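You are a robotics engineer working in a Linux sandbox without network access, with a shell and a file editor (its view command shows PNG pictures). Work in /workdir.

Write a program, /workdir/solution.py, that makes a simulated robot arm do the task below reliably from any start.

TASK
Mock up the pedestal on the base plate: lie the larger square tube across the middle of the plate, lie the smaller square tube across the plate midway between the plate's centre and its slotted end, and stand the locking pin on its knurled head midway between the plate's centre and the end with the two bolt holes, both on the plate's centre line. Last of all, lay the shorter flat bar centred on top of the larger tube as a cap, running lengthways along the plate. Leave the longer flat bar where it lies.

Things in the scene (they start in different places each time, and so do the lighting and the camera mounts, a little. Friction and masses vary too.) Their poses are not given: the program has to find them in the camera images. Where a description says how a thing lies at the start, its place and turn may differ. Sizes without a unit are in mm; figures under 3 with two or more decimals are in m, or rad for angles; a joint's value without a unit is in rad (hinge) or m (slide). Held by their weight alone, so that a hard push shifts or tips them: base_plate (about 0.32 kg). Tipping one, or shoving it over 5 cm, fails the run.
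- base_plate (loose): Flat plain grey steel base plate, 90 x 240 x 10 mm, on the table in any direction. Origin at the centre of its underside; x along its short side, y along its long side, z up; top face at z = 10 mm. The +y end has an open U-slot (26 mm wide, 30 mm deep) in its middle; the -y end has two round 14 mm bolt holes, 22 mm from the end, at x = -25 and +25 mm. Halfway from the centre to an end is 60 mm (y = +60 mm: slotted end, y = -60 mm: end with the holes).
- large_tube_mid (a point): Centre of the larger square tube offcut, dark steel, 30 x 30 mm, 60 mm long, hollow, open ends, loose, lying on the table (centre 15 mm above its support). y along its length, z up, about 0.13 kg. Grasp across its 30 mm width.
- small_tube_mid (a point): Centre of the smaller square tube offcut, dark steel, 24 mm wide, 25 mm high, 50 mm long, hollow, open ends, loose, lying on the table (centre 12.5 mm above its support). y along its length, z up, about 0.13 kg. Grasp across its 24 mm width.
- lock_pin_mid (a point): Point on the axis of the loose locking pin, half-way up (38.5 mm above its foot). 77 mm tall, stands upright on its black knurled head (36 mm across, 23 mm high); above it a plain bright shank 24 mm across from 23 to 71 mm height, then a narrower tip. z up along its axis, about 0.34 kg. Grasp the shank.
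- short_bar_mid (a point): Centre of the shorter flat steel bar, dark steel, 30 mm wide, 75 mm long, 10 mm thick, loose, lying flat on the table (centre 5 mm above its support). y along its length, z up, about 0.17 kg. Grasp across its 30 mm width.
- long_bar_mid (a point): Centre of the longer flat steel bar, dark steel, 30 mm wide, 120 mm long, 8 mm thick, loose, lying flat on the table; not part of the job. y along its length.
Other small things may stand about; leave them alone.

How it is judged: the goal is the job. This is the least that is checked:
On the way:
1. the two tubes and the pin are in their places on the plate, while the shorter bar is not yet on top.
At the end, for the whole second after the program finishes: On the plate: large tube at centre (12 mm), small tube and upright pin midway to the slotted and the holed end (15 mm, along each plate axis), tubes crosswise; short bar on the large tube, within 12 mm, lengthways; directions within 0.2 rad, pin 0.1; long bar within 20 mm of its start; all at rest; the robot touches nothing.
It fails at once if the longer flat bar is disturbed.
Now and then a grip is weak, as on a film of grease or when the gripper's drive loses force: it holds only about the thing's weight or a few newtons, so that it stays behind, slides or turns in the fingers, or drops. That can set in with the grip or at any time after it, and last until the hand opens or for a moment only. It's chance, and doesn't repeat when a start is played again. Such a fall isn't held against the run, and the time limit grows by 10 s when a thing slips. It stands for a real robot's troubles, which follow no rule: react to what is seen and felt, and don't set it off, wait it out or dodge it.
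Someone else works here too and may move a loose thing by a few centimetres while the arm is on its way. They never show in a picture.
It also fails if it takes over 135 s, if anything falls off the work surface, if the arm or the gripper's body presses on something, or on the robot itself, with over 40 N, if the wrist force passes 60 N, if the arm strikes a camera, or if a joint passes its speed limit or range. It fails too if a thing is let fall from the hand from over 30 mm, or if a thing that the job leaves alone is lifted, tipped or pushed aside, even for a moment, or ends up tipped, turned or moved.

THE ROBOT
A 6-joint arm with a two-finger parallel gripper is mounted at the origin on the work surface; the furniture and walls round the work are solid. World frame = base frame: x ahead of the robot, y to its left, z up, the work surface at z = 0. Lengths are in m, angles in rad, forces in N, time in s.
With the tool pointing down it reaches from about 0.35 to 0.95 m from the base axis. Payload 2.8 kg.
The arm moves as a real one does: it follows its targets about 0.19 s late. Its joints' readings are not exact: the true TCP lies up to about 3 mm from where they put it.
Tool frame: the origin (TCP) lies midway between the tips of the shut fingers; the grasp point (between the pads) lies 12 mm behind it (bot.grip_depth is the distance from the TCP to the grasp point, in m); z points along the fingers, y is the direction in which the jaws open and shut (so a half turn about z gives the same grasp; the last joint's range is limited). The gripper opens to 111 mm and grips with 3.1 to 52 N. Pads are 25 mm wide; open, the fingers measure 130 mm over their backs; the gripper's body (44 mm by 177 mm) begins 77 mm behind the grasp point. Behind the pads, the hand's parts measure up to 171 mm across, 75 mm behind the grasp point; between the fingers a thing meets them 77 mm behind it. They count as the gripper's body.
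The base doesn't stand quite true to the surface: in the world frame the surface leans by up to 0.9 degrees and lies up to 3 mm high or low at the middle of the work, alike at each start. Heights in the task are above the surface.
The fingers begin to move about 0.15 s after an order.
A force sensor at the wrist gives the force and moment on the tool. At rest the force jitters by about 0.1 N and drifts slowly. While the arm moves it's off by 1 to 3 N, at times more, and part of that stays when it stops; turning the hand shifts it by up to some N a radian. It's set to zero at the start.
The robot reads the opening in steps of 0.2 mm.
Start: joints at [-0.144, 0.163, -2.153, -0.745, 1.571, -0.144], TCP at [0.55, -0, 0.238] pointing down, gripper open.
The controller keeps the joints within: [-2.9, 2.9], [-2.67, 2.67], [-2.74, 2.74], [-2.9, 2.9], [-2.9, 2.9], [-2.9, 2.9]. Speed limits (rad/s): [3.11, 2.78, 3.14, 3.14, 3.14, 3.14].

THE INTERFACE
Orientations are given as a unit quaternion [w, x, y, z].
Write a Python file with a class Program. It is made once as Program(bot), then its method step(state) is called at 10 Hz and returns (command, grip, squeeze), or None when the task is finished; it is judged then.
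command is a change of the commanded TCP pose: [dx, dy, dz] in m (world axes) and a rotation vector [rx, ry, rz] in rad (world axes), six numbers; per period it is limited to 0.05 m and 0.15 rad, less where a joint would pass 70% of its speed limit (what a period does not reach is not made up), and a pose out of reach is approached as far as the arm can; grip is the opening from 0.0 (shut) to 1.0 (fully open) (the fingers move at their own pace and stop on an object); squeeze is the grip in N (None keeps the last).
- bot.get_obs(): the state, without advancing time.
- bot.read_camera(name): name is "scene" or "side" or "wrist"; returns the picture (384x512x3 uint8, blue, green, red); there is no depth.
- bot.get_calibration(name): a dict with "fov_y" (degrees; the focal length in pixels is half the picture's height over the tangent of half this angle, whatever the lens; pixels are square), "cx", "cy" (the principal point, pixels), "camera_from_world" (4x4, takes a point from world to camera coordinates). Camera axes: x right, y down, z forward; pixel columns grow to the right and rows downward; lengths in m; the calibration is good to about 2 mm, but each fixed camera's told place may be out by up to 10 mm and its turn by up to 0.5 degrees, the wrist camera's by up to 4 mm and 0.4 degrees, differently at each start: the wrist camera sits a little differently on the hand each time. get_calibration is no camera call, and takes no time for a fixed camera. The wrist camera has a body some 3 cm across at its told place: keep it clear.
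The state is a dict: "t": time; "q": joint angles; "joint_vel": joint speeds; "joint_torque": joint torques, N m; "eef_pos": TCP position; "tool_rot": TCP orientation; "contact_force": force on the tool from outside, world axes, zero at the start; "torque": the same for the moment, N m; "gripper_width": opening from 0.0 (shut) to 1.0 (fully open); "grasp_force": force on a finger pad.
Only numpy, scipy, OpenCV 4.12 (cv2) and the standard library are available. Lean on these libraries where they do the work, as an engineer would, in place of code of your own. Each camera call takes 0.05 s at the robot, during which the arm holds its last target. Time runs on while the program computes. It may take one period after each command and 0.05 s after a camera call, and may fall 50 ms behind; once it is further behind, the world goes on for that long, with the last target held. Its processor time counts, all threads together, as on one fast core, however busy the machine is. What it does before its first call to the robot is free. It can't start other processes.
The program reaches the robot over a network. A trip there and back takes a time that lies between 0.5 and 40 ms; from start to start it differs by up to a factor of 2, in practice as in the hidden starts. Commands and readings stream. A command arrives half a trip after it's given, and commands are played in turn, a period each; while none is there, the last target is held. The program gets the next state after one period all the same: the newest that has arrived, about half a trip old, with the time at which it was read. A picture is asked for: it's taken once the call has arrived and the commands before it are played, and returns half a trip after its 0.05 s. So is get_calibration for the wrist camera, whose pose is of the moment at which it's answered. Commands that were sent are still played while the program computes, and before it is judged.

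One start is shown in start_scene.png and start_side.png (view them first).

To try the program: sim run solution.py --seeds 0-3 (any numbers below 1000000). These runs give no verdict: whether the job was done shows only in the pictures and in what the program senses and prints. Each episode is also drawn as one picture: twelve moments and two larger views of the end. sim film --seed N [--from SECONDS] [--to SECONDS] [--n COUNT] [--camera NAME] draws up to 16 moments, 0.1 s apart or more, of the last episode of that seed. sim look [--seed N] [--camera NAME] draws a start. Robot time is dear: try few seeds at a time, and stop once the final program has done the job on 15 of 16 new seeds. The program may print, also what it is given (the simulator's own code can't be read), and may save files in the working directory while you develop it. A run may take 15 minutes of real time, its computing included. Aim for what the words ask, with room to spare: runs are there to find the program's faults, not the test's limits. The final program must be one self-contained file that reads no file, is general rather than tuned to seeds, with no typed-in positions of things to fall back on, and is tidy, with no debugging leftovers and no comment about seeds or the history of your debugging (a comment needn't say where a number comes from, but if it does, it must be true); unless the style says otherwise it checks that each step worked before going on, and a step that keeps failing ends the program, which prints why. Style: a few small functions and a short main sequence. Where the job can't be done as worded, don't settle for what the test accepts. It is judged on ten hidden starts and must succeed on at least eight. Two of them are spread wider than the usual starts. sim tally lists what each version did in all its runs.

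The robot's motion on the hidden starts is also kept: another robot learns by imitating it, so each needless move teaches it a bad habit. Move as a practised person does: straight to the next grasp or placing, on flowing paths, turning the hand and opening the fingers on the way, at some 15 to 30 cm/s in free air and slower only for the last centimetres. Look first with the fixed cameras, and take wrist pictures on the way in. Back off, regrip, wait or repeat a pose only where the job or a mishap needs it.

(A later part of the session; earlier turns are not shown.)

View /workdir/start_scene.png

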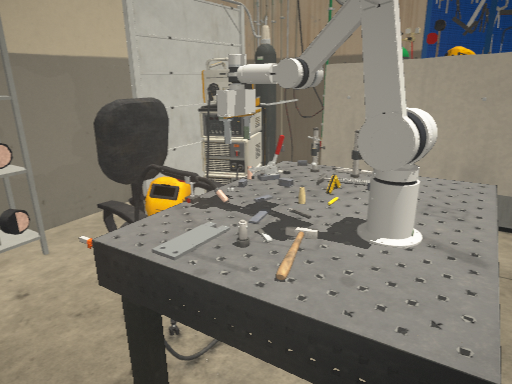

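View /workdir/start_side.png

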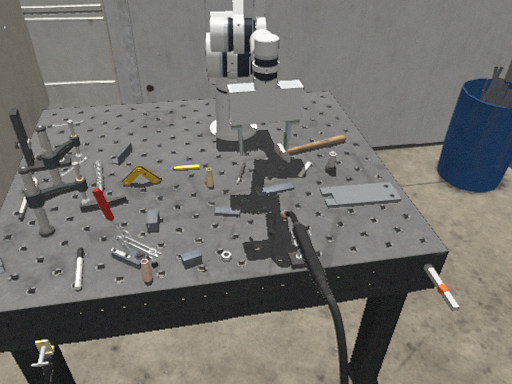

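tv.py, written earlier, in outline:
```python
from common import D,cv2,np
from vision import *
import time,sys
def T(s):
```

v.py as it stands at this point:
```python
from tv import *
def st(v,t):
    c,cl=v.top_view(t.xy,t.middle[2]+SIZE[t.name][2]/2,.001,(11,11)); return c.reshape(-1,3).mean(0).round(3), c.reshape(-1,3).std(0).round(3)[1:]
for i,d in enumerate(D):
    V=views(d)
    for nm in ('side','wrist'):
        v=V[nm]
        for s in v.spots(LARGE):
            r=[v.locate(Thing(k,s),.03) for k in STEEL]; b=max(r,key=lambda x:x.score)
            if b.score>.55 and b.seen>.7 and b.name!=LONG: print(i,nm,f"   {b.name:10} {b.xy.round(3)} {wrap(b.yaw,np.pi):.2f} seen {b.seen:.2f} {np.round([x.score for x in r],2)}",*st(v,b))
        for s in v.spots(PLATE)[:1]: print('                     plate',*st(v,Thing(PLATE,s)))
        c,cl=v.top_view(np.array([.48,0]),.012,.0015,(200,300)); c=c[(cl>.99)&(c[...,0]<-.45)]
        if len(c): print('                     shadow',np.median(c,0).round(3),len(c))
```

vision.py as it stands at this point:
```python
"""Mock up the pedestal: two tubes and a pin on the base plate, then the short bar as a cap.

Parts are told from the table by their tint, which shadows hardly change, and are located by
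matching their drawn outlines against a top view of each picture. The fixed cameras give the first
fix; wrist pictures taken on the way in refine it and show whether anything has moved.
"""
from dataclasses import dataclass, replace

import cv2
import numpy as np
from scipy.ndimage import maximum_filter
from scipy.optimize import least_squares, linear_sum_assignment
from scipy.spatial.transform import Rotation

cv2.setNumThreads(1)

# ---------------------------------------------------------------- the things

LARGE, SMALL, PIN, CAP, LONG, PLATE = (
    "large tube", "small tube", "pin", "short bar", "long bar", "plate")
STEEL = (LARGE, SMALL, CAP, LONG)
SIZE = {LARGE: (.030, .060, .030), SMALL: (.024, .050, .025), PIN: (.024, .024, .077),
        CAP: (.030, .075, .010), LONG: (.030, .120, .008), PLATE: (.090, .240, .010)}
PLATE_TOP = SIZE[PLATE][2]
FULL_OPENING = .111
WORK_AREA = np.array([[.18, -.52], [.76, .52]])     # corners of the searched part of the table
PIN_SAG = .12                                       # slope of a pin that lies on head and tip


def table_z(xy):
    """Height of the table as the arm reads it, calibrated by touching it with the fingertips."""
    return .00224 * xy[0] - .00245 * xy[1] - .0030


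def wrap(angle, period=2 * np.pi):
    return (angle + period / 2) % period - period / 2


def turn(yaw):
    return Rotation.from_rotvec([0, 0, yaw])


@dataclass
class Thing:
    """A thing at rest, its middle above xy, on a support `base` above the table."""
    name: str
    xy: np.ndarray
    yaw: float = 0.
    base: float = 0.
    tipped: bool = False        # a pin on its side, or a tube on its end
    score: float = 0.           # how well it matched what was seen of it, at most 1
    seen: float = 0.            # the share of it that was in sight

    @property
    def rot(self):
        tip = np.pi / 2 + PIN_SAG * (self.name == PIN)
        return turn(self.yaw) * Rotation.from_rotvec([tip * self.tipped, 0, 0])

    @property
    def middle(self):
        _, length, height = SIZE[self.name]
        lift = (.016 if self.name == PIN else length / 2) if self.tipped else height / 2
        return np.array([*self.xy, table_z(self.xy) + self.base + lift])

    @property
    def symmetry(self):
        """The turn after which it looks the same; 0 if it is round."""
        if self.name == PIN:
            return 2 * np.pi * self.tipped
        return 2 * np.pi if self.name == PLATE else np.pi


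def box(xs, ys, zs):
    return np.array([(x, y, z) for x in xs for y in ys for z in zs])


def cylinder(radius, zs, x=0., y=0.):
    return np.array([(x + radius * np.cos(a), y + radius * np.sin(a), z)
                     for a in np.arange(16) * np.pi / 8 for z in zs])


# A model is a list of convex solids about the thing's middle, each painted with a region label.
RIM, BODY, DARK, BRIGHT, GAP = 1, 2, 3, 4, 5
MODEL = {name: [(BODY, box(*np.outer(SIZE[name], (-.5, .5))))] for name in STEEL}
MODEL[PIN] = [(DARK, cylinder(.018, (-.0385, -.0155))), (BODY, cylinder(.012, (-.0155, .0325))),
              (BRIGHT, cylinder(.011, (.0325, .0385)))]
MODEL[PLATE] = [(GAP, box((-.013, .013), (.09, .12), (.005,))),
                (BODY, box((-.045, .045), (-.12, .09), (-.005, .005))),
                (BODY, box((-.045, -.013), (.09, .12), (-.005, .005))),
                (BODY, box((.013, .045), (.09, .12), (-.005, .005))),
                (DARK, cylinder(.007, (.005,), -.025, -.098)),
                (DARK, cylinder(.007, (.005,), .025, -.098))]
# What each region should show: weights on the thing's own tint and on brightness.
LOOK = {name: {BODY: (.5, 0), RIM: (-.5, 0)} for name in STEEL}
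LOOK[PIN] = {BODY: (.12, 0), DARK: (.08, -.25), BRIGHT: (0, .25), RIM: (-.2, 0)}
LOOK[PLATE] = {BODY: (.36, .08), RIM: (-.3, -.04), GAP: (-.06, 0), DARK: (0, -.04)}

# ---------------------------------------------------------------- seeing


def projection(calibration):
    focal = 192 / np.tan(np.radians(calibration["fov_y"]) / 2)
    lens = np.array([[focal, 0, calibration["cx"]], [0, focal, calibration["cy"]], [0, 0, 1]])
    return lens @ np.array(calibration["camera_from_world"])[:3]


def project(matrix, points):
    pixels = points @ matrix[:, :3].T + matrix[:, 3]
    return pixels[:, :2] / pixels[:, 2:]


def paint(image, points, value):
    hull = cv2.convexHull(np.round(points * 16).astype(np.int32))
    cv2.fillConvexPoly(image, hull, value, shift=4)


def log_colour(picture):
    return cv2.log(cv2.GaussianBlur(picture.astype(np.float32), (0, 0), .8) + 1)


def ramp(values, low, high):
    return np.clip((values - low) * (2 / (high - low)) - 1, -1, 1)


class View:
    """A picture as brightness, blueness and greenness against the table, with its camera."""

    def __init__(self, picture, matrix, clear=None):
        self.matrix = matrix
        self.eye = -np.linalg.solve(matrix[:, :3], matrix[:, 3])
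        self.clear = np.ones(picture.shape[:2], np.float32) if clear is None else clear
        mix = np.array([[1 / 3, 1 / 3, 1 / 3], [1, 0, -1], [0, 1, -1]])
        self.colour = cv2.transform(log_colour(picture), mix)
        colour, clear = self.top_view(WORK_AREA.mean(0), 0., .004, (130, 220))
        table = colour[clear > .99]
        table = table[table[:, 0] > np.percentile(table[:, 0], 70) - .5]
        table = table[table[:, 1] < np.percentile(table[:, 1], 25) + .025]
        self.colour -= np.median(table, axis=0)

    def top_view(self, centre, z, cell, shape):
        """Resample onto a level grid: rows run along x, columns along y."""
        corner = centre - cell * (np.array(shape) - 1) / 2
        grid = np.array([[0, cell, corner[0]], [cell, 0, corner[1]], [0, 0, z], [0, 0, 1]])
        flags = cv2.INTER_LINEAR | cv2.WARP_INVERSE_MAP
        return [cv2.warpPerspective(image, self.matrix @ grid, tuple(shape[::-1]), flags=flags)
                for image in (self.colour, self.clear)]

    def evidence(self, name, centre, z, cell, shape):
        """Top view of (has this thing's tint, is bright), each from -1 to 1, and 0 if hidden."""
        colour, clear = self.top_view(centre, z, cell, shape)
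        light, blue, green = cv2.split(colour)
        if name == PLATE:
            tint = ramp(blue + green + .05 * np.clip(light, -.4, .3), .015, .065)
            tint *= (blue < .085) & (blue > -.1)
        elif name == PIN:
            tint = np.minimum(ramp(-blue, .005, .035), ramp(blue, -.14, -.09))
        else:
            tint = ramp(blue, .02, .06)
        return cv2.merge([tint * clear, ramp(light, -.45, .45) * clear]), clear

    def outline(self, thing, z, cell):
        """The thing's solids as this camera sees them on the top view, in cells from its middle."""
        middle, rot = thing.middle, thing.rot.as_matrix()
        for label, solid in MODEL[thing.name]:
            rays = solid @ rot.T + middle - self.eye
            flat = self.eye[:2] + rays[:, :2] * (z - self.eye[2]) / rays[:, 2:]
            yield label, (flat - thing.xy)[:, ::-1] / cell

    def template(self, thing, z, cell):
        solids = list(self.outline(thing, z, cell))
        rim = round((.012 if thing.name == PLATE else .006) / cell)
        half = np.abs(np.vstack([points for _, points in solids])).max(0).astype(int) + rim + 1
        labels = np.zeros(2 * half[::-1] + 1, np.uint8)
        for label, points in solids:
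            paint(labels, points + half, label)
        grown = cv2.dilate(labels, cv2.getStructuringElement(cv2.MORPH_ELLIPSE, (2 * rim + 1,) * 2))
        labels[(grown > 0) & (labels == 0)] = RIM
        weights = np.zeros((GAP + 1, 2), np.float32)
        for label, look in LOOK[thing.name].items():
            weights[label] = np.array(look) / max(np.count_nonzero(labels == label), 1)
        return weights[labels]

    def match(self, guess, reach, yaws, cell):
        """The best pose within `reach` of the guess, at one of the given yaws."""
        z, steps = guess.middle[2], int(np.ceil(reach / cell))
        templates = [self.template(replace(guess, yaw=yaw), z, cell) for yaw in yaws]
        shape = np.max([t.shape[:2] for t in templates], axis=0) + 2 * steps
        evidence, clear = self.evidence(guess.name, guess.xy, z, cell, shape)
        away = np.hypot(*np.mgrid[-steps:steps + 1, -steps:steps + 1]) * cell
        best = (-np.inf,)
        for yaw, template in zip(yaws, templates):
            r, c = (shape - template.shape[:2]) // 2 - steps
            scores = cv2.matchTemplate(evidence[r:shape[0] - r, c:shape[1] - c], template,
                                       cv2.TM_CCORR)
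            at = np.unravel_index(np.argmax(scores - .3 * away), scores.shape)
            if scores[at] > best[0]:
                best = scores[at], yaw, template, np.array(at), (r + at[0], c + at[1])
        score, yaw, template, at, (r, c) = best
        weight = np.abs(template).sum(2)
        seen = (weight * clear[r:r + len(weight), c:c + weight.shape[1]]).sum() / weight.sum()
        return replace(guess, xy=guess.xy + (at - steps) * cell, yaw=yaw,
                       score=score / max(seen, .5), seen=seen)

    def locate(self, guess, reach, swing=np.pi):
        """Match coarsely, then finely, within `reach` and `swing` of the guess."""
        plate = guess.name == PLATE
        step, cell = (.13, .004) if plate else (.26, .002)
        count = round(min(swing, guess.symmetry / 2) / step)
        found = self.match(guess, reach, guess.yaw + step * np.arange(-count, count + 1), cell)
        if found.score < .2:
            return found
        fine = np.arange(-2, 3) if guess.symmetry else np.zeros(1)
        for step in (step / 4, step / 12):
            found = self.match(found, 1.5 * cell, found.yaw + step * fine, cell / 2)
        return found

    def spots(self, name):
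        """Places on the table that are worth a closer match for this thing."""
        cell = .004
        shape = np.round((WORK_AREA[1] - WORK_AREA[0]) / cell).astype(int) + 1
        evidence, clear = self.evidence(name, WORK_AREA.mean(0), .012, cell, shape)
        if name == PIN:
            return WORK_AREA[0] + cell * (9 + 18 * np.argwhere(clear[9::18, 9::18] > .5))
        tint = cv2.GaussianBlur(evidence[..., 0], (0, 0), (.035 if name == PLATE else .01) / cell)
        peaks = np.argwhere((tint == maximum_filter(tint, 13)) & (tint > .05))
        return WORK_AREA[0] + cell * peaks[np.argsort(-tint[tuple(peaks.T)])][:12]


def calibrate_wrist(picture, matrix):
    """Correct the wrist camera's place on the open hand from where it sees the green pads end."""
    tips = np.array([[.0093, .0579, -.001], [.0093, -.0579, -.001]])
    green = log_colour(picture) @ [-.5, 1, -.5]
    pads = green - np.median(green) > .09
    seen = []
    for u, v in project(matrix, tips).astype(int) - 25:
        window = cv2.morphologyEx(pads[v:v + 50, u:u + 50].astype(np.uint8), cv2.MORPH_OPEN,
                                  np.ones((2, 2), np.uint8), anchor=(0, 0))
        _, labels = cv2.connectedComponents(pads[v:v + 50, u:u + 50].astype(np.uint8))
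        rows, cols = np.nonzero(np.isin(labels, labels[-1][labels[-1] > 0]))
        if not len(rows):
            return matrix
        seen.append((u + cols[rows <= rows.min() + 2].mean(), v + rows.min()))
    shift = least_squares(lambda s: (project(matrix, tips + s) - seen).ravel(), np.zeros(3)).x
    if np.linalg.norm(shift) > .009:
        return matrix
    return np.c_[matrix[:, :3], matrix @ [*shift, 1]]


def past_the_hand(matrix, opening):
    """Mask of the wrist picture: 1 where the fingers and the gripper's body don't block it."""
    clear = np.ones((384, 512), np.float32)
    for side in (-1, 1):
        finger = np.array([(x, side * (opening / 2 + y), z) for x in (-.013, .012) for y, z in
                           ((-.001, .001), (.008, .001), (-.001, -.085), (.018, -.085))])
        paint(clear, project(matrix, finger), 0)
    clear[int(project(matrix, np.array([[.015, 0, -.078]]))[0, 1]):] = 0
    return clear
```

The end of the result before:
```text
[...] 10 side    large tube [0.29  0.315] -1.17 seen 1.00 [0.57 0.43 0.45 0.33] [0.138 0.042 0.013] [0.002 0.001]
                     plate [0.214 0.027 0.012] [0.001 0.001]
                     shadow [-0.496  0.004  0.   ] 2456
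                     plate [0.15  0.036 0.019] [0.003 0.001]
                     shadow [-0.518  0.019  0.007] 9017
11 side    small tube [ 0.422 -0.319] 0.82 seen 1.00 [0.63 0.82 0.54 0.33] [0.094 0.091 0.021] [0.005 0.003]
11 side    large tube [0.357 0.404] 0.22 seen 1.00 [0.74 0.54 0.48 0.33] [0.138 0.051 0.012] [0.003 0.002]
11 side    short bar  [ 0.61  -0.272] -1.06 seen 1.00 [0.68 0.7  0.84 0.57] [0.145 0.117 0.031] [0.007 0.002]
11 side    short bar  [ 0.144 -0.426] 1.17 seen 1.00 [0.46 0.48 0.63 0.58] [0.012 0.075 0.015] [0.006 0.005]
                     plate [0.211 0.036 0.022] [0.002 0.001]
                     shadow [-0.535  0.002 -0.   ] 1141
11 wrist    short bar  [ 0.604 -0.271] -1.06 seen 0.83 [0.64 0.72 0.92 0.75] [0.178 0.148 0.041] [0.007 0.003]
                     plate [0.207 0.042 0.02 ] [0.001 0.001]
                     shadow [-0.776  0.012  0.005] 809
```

```bash
cd /workdir; cat > v.py <<'E'
from tv import *
import pickle
L,I=pickle.load(open('log/probe2.pkl','rb'))
tag,im,a,b,c,d=I[0]
M0=projection(c)@T(d); M=calibrate_wrist(im,M0)
for tag,im,a,b,c,d in I:
    v=View(im,M@np.linalg.inv(T(b)),past_the_hand(M,b['gripper_width']*.111))
    o=''
    for t in (Thing(CAP,np.array([.477,-.088]),.28),Thing(SMALL,np.array([.552,-.246]),.82),Thing(PLATE,np.array([.51,.118]),-3.04)):
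        try: r=v.locate(t,.03,.3)
        except Exception as e: continue
        if r.seen>.5: o+=f" {r.name} {(r.xy*1000).round(1)} {r.yaw:.2f} s{r.score:.2f}/{r.seen:.2f}"
    print(tag,b['eef_pos'].round(3),((b['eef_pos']-a['eef_pos'])/(b['t']-a['t']))[1].round(2),round(b['t']-a['t'],3),o)
Q=np.array([l[0]['q'] for l in L]); X=np.array([l[0]['eef_pos'] for l in L])
def fk(p,Q):
    r=p[0]*np.sin(Q[:,1])+p[1]*np.sin(Q[:,1]-Q[:,2])+p[2]; z=p[0]*np.cos(Q[:,1])+p[1]*np.cos(Q[:,1]-Q[:,2])+p[3]
    return np.c_[np.hypot(r,p[4]),z]
s=least_squares(lambda p:(fk(p,Q)-np.c_[np.hypot(*X[:,:2].T),X[:,2]]).ravel(),[.4,.4,.1,0,.08]); print(s.x,np.abs(s.fun).max())
q2=np.linspace(-.5,1.3,19); print(fk(s.x,np.c_[q2,q2,q2*0-2.74]).round(3).tolist())
# torch centre line, from wrist and scene rays
d=D[0]
def ray(n,u,v):
    p=projection(d[n][1]); return [u*p[2]-p[0],v*p[2]-p[1]]
for u,v in ((210,182),(200,175),(190,169),(175,164),(160,162),(146,160)):
    X=np.linalg.svd(ray('scene',u,v)+[np.array([0,1,0,-.066])*400])[2][-1]; print((X[:3]/X[3]).round(3))
E
python3 v.py
```

```text
open [0.55  0.    0.238] -0.0 0.1  short bar [476. -87.] 0.26 s0.92/0.85 small tube [ 552. -246.] 0.82 s0.88/1.00 plate [510. 118.] -3.04 s0.69/0.93
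open [0.55  0.    0.238] 0.0 0.092  short bar [477. -88.] 0.28 s0.90/0.77 small tube [ 552. -246.] 0.82 s0.88/1.00 plate [510. 118.] -3.04 s0.69/0.94
open [0.55  0.    0.238] 0.0 0.092  short bar [477. -88.] 0.28 s0.91/0.82 small tube [ 552. -246.] 0.82 s0.87/1.00 plate [510. 118.] -3.04 s0.69/0.96
open [0.55  0.    0.238] -0.0 0.1  short bar [477. -88.] 0.28 s0.91/1.00 small tube [ 552. -246.] 0.82 s0.87/1.00 plate [510. 118.] -3.04 s0.69/0.95
open [0.55  0.    0.238] 0.0 0.092  short bar [476. -87.] 0.26 s0.91/1.00 small tube [ 552. -246.] 0.82 s0.87/1.00 plate [510. 118.] -3.04 s0.69/0.96
still [ 0.501 -0.25   0.141] -0.0 0.1  short bar [476. -88.] 0.26 s0.86/0.92 small tube [ 552. -246.] 0.84 s0.90/1.00
move [ 0.501 -0.234  0.138] 0.16 0.092  short bar [475. -78.] 0.26 s0.86/0.97 small tube [ 551. -236.] 0.84 s0.91/1.00
move [ 0.501 -0.157  0.141] 0.23 0.092  short bar [476. -75.] 0.26 s0.89/0.90 small tube [ 552. -235.] 0.84 s0.90/1.00
move [ 0.501 -0.082  0.14 ] 0.23 0.092  short bar [477. -76.] 0.28 s0.91/0.99 small tube [ 552. -235.] 0.82 s0.89/1.00
move [ 0.501 -0.005  0.141] 0.23 0.1  short bar [477. -74.] 0.26 s0.92/0.88 plate [510. 134.] -3.04 s0.70/0.68
move [0.499 0.07  0.142] 0.23 0.1  short bar [478. -75.] 0.26 s0.91/1.00 plate [512. 132.] -3.04 s0.65/0.96
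move [0.501 0.142 0.143] 0.23 0.092  short bar [478. -76.] 0.26 s0.87/0.69 plate [510. 130.] -3.04 s0.59/0.96
still [0.5   0.25  0.141] 0.0 0.092  plate [512. 118.] -3.04 s0.53/0.79
move [0.499 0.231 0.136] -0.17 0.1  plate [510. 108.] -3.04 s0.52/0.82
move [0.501 0.156 0.139] -0.23 0.1  plate [512. 104.] -3.04 s0.54/0.97
move [0.501 0.083 0.14 ] -0.23 0.092  short bar [477. -99.] 0.24 s0.91/1.00 plate [510. 106.] -3.04 s0.63/0.97
move [0.501 0.008 0.14 ] -0.23 0.092  short bar [ 477. -100.] 0.28 s0.91/1.00 plate [510. 106.] -3.04 s0.67/0.82
move [ 0.498 -0.066  0.141] -0.23 0.092  short bar [ 477. -100.] 0.26 s0.92/0.95 small tube [ 552. -259.] 0.86 s0.88/0.87 plate [510. 108.] -3.03 s0.71/0.57
move [ 0.501 -0.144  0.143] -0.23 0.1  short bar [ 476. -100.] 0.26 s0.90/0.87 small tube [ 552. -260.] 0.84 s0.91/1.00
still [ 0.5   -0.2    0.141] -0.0 0.1  short bar [476. -86.] 0.26 s0.88/0.99 small tube [ 552. -247.] 0.84 s0.92/1.00
still [ 0.461 -0.2    0.14 ] 0.0 0.092  short bar [476. -87.] 0.26 s0.90/1.00 small tube [ 552. -246.] 0.84 s0.90/1.00
still [ 0.461 -0.2    0.01 ] 0.0 0.1  small tube [ 551. -246.] 0.78 s0.91/0.81
still [ 0.64  -0.121  0.141] 0.0 0.092  small tube [ 552. -246.] 0.82 s0.86/0.89
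still [ 0.64  -0.12   0.009] 0.0 0.092 
still [ 0.421 -0.021  0.14 ] 0.0 0.1  short bar [476. -87.] 0.26 s0.93/1.00 plate [510. 120.] -3.04 s0.76/0.56
still [ 0.421 -0.02   0.011] 0.0 0.092  short bar [477. -88.] 0.26 s0.92/1.00
still [0.621 0.299 0.141] 0.0 0.1 
still [0.62  0.3   0.009] 0.0 0.092 
still [0.331 0.38  0.14 ] -0.0 0.092 
still [0.331 0.38  0.01 ] -0.0 0.1 
[0.4167 0.3515 0.2171 0.0662 0.0905] 0.00379915887286128
[[0.307, 0.214], [0.32, 0.205], [0.333, 0.196], [0.345, 0.185], [0.356, 0.173], [0.366, 0.159], [0.374, 0.145], [0.381, 0.13], [0.387, 0.115], [0.391, 0.098], [0.393, 0.082], [0.394, 0.065], [0.393, 0.049], [0.39, 0.033], [0.386, 0.016], [0.381, 0.001], [0.374, -0.014], [0.365, -0.028], [0.355, -0.041]]
[0.587 0.066 0.072]
[0.632 0.066 0.093]
[0.678 0.066 0.11 ]
[0.753 0.066 0.121]
[0.833 0.066 0.121]
[0.912 0.066 0.121]
```

```bash
cd /workdir; python3 - <<'E'
s=open('vision.py').read()
s=s.replace('''    def evidence(self, name, centre, z, cell, shape):
        """Top view of (has this thing's tint, is bright), each from -1 to 1, and 0 if hidden."""
        colour, clear = self.top_view(centre, z, cell, shape)
        light, blue, green = cv2.split(colour)
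        if name == PLATE:''','''    def evidence(self, thing, cell, shape):
        """Top view of (has this thing's tint, is bright), each from -1 to 1, and 0 if hidden."""
        colour, clear = self.top_view(thing.xy, thing.middle[2], cell, shape)
        light, blue, green = cv2.split(colour)
        if thing.name == PLATE:''')
s=s.replace("elif name == PIN:","elif thing.name == PIN:")
s=s.replace('''        else:
            tint = ramp(blue, .02, .06)
''','''        elif thing.base:
            tint = ramp(blue - green, .018, .65 * BLUENESS[thing.name])
        else:
            tint = ramp(blue / BLUENESS[thing.name], .3, .75)
''')
s=s.replace("self.evidence(guess.name, guess.xy, z, cell, shape)","self.evidence(guess, cell, shape)")
s=s.replace("self.evidence(name, WORK_AREA.mean(0), .012, cell, shape)","self.evidence(Thing(name, WORK_AREA.mean(0)), cell, shape)")
s=s.replace("PLATE_TOP =","BLUENESS = {LARGE: .055, SMALL: .08, CAP: .11, LONG: .11}     # log(blue / red) against the table\nPLATE_TOP =")
s=s.replace('''        window = cv2.morphologyEx(pads[v:v + 50, u:u + 50].astype(np.uint8), cv2.MORPH_OPEN,
                                  np.ones((2, 2), np.uint8), anchor=(0, 0))
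''','')
s=s.replace('''def past_the_hand(matrix, opening):
    """Mask of the wrist picture: 1 where the fingers and the gripper's body don't block it."""
    clear = np.ones((384, 512), np.float32)
''','''def past_the_hand(matrix, opening, load=None):
    """Mask of the wrist picture: 1 where neither the hand nor its load blocks the view."""
    clear = np.ones((384, 512), np.float32)
    if load is not None:
        paint(clear, project(matrix, load), 0)
''')
s+='''

def in_reach(xy):
    return .32 < np.hypot(*xy) < .95


def on_plate(xy, plate, margin=0.):
    local = plate.rot.inv().apply([*(xy - plate.xy), 0])
    return bool(np.all(np.abs(local[:2]) < np.array(SIZE[PLATE][:2]) / 2 + margin))


def consensus(found, others):
    """Average a match's score with what the other views see at that place."""
    votes = [(found.score, found.seen)]
    for view, trust in others:
        check = view.locate(found, .03, .3, fine=False)
        if check.seen > .6:
            votes.append((check.score, check.seen * trust))
    scores, weights = zip(*votes)
    return np.average(scores, weights=weights)


def survey(views, names, known, tipped_too):
    """Search the whole table for the named things, keeping clear of the known ones."""
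    def taken(xy):
        return any(np.hypot(*(xy - t.xy)) < .03 for t in known if t.name != PLATE)

    plate = next((t for t in known if t.name == PLATE), None)
    found = []
    for view in views:
        for spot in filter(in_reach, view.spots(names[0] if len(names) == 1 else LARGE)):
            base = PLATE_TOP * bool(plate and on_plate(spot, plate))
            for name in names:
                found.append(view.locate(Thing(name, spot, base=base), .04))
    return found
'''
s=s[:s.index("\n\ndef consensus")]
open('vision.py','w').write(s)
E
cat > v.py <<'E'
from tv import *
for i,d in enumerate(D):
    V=views(d); v=V['side']; print('--',i)
    for s in filter(in_reach,v.spots(LARGE)):
        r=[v.locate(Thing(k,s),.03) for k in STEEL]; b=max(r,key=lambda x:x.score)
        if b.score>.52:
            print(f"   {b.name:10} {b.xy.round(3)} {np.round([x.score for x in r],2)}", np.round([V['scene'].locate(x,.04,.3).score for x in r],2), np.round([(lambda y:y.score*(y.seen>.5))(V['wrist'].locate(x,.03,.3)) for x in r],2))
E
python3 v.py
```

```text
-- 0
   large tube [0.374 0.26 ] [0.85 0.51 0.42 0.29] [0.72 0.6  0.53 0.42] [0. 0. 0. 0.]
   short bar  [ 0.473 -0.081] [0.6  0.57 0.71 0.46] [0.57 0.63 0.59 0.43] [0.67 0.8  0.87 0.54]
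   long bar   [0.39  0.134] [0.47 0.55 0.68 0.83] [0.44 0.49 0.67 0.77] [0.56 0.67 0.74 0.89]
   long bar   [0.39  0.134] [0.46 0.54 0.65 0.83] [0.41 0.49 0.67 0.77] [0.48 0.56 0.61 0.89]
   small tube [ 0.551 -0.242] [0.71 0.83 0.59 0.39] [0.65 0.68 0.48 0.47] [0.65 0.87 0.54 0.34]
   small tube [ 0.65  -0.355] [0.46 0.55 0.38 0.31] [0.38 0.31 0.39 0.33] [0. 0. 0. 0.]
   small tube [ 0.307 -0.537] [0.45 0.58 0.41 0.34] [0. 0. 0. 0.] [0. 0. 0. 0.]
-- 1
   large tube [ 0.511 -0.036] [0.79 0.54 0.39 0.25] [0.77 0.48 0.49 0.29] [0.91 0.44 0.4  0.24]
   long bar   [0.383 0.109] [0.44 0.52 0.64 0.75] [0.42 0.6  0.65 0.76] [0.54 0.43 0.8  0.89]
   small tube [0.377 0.274] [0.75 0.87 0.55 0.33] [0.68 0.72 0.47 0.3 ] [0. 0. 0. 0.]
   short bar  [ 0.566 -0.221] [0.69 0.67 0.7  0.47] [0.56 0.64 0.72 0.54] [0.59 0.7  0.78 0.51]
   small tube [ 0.653 -0.359] [0.45 0.56 0.41 0.32] [0.41 0.42 0.41 0.4 ] [0. 0. 0. 0.]
   short bar  [ 0.144 -0.415] [0.51 0.52 0.56 0.52] [0.1  0.08 0.03 0.02] [0. 0. 0. 0.]
-- 2
   large tube [0.402 0.276] [0.88 0.55 0.49 0.32] [0.86 0.64 0.48 0.37] [0. 0. 0. 0.]
   long bar   [0.402 0.093] [0.49 0.53 0.66 0.8 ] [0.61 0.6  0.7  0.8 ] [0.58 0.69 0.77 0.89]
   short bar  [ 0.448 -0.294] [0.55 0.56 0.68 0.46] [0.44 0.48 0.44 0.33] [0.67 0.73 0.84 0.  ]
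   long bar   [0.402 0.093] [0.5  0.56 0.65 0.8 ] [0.62 0.66 0.72 0.8 ] [0.45 0.51 0.66 0.89]
   small tube [ 0.492 -0.126] [0.74 0.87 0.63 0.42] [0.71 0.7  0.44 0.15] [0.84 0.91 0.   0.  ]
   short bar  [ 0.144 -0.409] [0.49 0.5  0.56 0.51] [0. 0. 0. 0.] [0. 0. 0. 0.]
   small tube [ 0.655 -0.355] [0.46 0.54 0.39 0.3 ] [0.65 0.54 0.5  0.29] [0. 0. 0. 0.]
-- 3
   long bar   [0.358 0.079] [0.44 0.52 0.65 0.79] [0.55 0.55 0.71 0.85] [0. 0. 0. 0.]
   long bar   [0.358 0.079] [0.46 0.54 0.62 0.79] [0.57 0.56 0.71 0.85] [0. 0. 0. 0.]
   short bar  [0.458 0.046] [0.5  0.52 0.7  0.47] [0.13 0.28 0.7  0.49] [0.61 0.71 0.83 0.54]
   large tube [ 0.537 -0.154] [0.77 0.58 0.5  0.34] [0.75 0.59 0.42 0.4 ] [0.9  0.5  0.43 0.24]
   long bar   [ 0.153 -0.403] [0.51 0.52 0.57 0.57] [ 0.16 -0.    0.    0.  ] [0. 0. 0. 0.]
   small tube [ 0.34  -0.529] [0.42 0.52 0.4  0.35] [0. 0. 0. 0.] [0. 0. 0. 0.]
   small tube [0.364 0.421] [0.76 0.82 0.67 0.46] [0.74 0.84 0.69 0.49] [0. 0. 0. 0.]
   small tube [ 0.671 -0.351] [0.45 0.54 0.38 0.28] [0.13 0.19 0.16 0.39] [-0.  0.  0.  0.]
-- 4
   large tube [ 0.557 -0.206] [0.86 0.55 0.38 0.23] [0.63 0.56 0.42 0.36] [0.94 0.56 0.47 0.29]
   long bar   [0.372 0.058] [0.49 0.52 0.68 0.81] [0.61 0.62 0.71 0.84] [0. 0. 0. 0.]
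   small tube [ 0.444 -0.14 ] [0.72 0.78 0.55 0.38] [0.74 0.7  0.49 0.45] [0. 0. 0. 0.]
   large tube [ 0.578 -0.287] [0.85 0.73 0.76 0.51] [0.34 0.38 0.45 0.3 ] [0.74 0.74 0.84 0.56]
   small tube [0.772 0.094] [0.52 0.53 0.47 0.48] [ 0.  0.  0. -0.] [0.   0.   0.   0.32]
-- 5
   large tube [ 0.503 -0.265] [0.83 0.5  0.51 0.34] [0.76 0.53 0.67 0.24] [0.95 0.52 0.44 0.29]
   small tube [ 0.632 -0.399] [0.46 0.58 0.54 0.53] [0.62 0.59 0.41 0.36] [0. 0. 0. 0.]
   long bar   [0.386 0.05 ] [0.54 0.58 0.68 0.83] [0.77 0.69 0.75 0.81] [0.56 0.52 0.75 0.  ]
   long bar   [0.386 0.05 ] [0.54 0.55 0.69 0.83] [0.77 0.64 0.75 0.81] [0.56 0.8  0.9  0.  ]
   small tube [ 0.42  -0.247] [0.68 0.83 0.63 0.4 ] [0.42 0.45 0.17 0.08] [0.77 0.81 0.7  0.73]
   short bar  [0.336 0.409] [0.61 0.53 0.65 0.45] [0.56 0.67 0.7  0.49] [0. 0. 0. 0.]
   short bar  [ 0.144 -0.418] [0.5  0.51 0.56 0.5 ] [0.02 0.   0.   0.  ] [0. 0. 0. 0.]
-- 6
   long bar   [0.385 0.086] [0.49 0.56 0.7  0.83] [0.57 0.59 0.71 0.84] [0.   0.76 0.84 0.  ]
   small tube [ 0.324 -0.523] [0.46 0.57 0.5  0.5 ] [0. 0. 0. 0.] [0. 0. 0. 0.]
   small tube [ 0.656 -0.189] [0.74 0.9  0.64 0.41] [0.6  0.57 0.07 0.02] [0.65 0.88 0.57 0.35]
   small tube [0.494 0.045] [0.68 0.78 0.67 0.46] [0.62 0.7  0.69 0.5 ] [0.81 0.73 0.85 0.55]
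   short bar  [ 0.152 -0.4  ] [0.47 0.51 0.56 0.52] [0.11 0.08 0.02 0.01] [0. 0. 0. 0.]
   large tube [ 0.466 -0.091] [0.88 0.67 0.5  0.35] [0.77 0.55 0.33 0.29] [0.93 0.79 0.53 0.27]
   large tube [0.66  0.105] [0.53 0.39 0.33 0.3 ] [0.   0.03 0.   0.02] [0.21 0.12 0.   0.03]
-- 7
   large tube [ 0.486 -0.116] [0.87 0.55 0.46 0.28] [0.84 0.65 0.32 0.29] [0.92 0.64 0.5  0.28]
   long bar   [0.41 0.07] [0.47 0.55 0.69 0.8 ] [0.42 0.48 0.62 0.78] [0.58 0.7  0.76 0.9 ]
   small tube [0.431 0.287] [0.59 0.64 0.42 0.28] [0.62 0.69 0.46 0.3 ] [0. 0. 0. 0.]
   short bar  [ 0.434 -0.264] [0.64 0.64 0.7  0.47] [0.46 0.52 0.46 0.34] [0.54 0.63 0.82 0.68]
   small tube [ 0.649 -0.356] [0.51 0.53 0.45 0.37] [0.49 0.51 0.27 0.19] [0. 0. 0. 0.]
   small tube [ 0.306 -0.539] [0.46 0.57 0.5  0.42] [-0.  0.  0.  0.] [0. 0. 0. 0.]
-- 8
   large tube [0.335 0.354] [0.85 0.48 0.29 0.2 ] [0.79 0.57 0.4  0.28] [0. 0. 0. 0.]
   small tube [ 0.626 -0.406] [0.46 0.58 0.53 0.53] [0.56 0.55 0.34 0.36] [0. 0. 0. 0.]
   long bar   [0.361 0.074] [0.48 0.52 0.66 0.8 ] [0.42 0.45 0.66 0.78] [0.43 0.   0.81 0.  ]
   long bar   [0.361 0.074] [0.46 0.5  0.64 0.8 ] [0.42 0.44 0.65 0.78] [0.7  0.78 0.91 0.  ]
   short bar  [ 0.402 -0.263] [0.47 0.51 0.61 0.41] [0.53 0.64 0.47 0.42] [0.73 0.67 0.86 0.8 ]
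   small tube [ 0.397 -0.177] [0.71 0.83 0.59 0.4 ] [0.61 0.68 0.2  0.15] [0. 0. 0. 0.]
-- 9
   small tube [ 0.382 -0.277] [0.71 0.78 0.57 0.38] [0.66 0.77 0.38 0.23] [0. 0. 0. 0.]
   long bar   [0.42  0.118] [0.5  0.57 0.65 0.75] [0.74 0.65 0.73 0.82] [0.67 0.74 0.76 0.87]
   long bar   [0.418 0.121] [0.51 0.57 0.62 0.75] [0.76 0.69 0.74 0.82] [0.67 0.73 0.75 0.87]
   small tube [ 0.497 -0.09 ] [0.64 0.68 0.64 0.44] [0.39 0.4  0.65 0.42] [0.91 0.69 0.83 0.78]
   large tube [ 0.505 -0.316] [0.87 0.65 0.45 0.31] [0.81 0.63 0.35 0.19] [0. 0. 0. 0.]
   large tube [ 0.641 -0.381] [0.53 0.49 0.44 0.37] [0.41 0.46 0.41 0.4 ] [0. 0. 0. 0.]
-- 10
   large tube [0.29  0.315] [0.83 0.43 0.24 0.17] [0.82 0.57 0.43 0.26] [0. 0. 0. 0.]
   long bar   [0.366 0.118] [0.48 0.52 0.61 0.65] [0.43 0.46 0.65 0.78] [0.59 0.63 0.83 0.  ]
   short bar  [ 0.336 -0.238] [0.56 0.52 0.56 0.39] [0.48 0.49 0.51 0.37] [0. 0. 0. 0.]
   small tube [ 0.459 -0.095] [0.63 0.68 0.42 0.27] [0.77 0.75 0.53 0.51] [0.7  0.84 0.46 0.23]
-- 11
   large tube [0.357 0.404] [0.86 0.56 0.43 0.29] [0.89 0.51 0.47 0.32] [0. 0. 0. 0.]
   small tube [ 0.422 -0.319] [0.71 0.82 0.47 0.31] [0.65 0.65 0.55 0.5 ] [0. 0. 0. 0.]
   long bar   [0.36  0.056] [0.48 0.54 0.63 0.77] [0.63 0.67 0.73 0.84] [0. 0. 0. 0.]
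   long bar   [0.36  0.056] [0.49 0.54 0.62 0.77] [0.67 0.67 0.73 0.84] [0. 0. 0. 0.]
   large tube [ 0.622 -0.272] [0.74 0.71 0.68 0.46] [0.38 0.36 0.59 0.36] [0.67 0.72 0.85 0.5 ]
   small tube [ 0.656 -0.366] [0.45 0.53 0.35 0.27] [0.34 0.43 0.51 0.38] [0. 0. 0. 0.]
```

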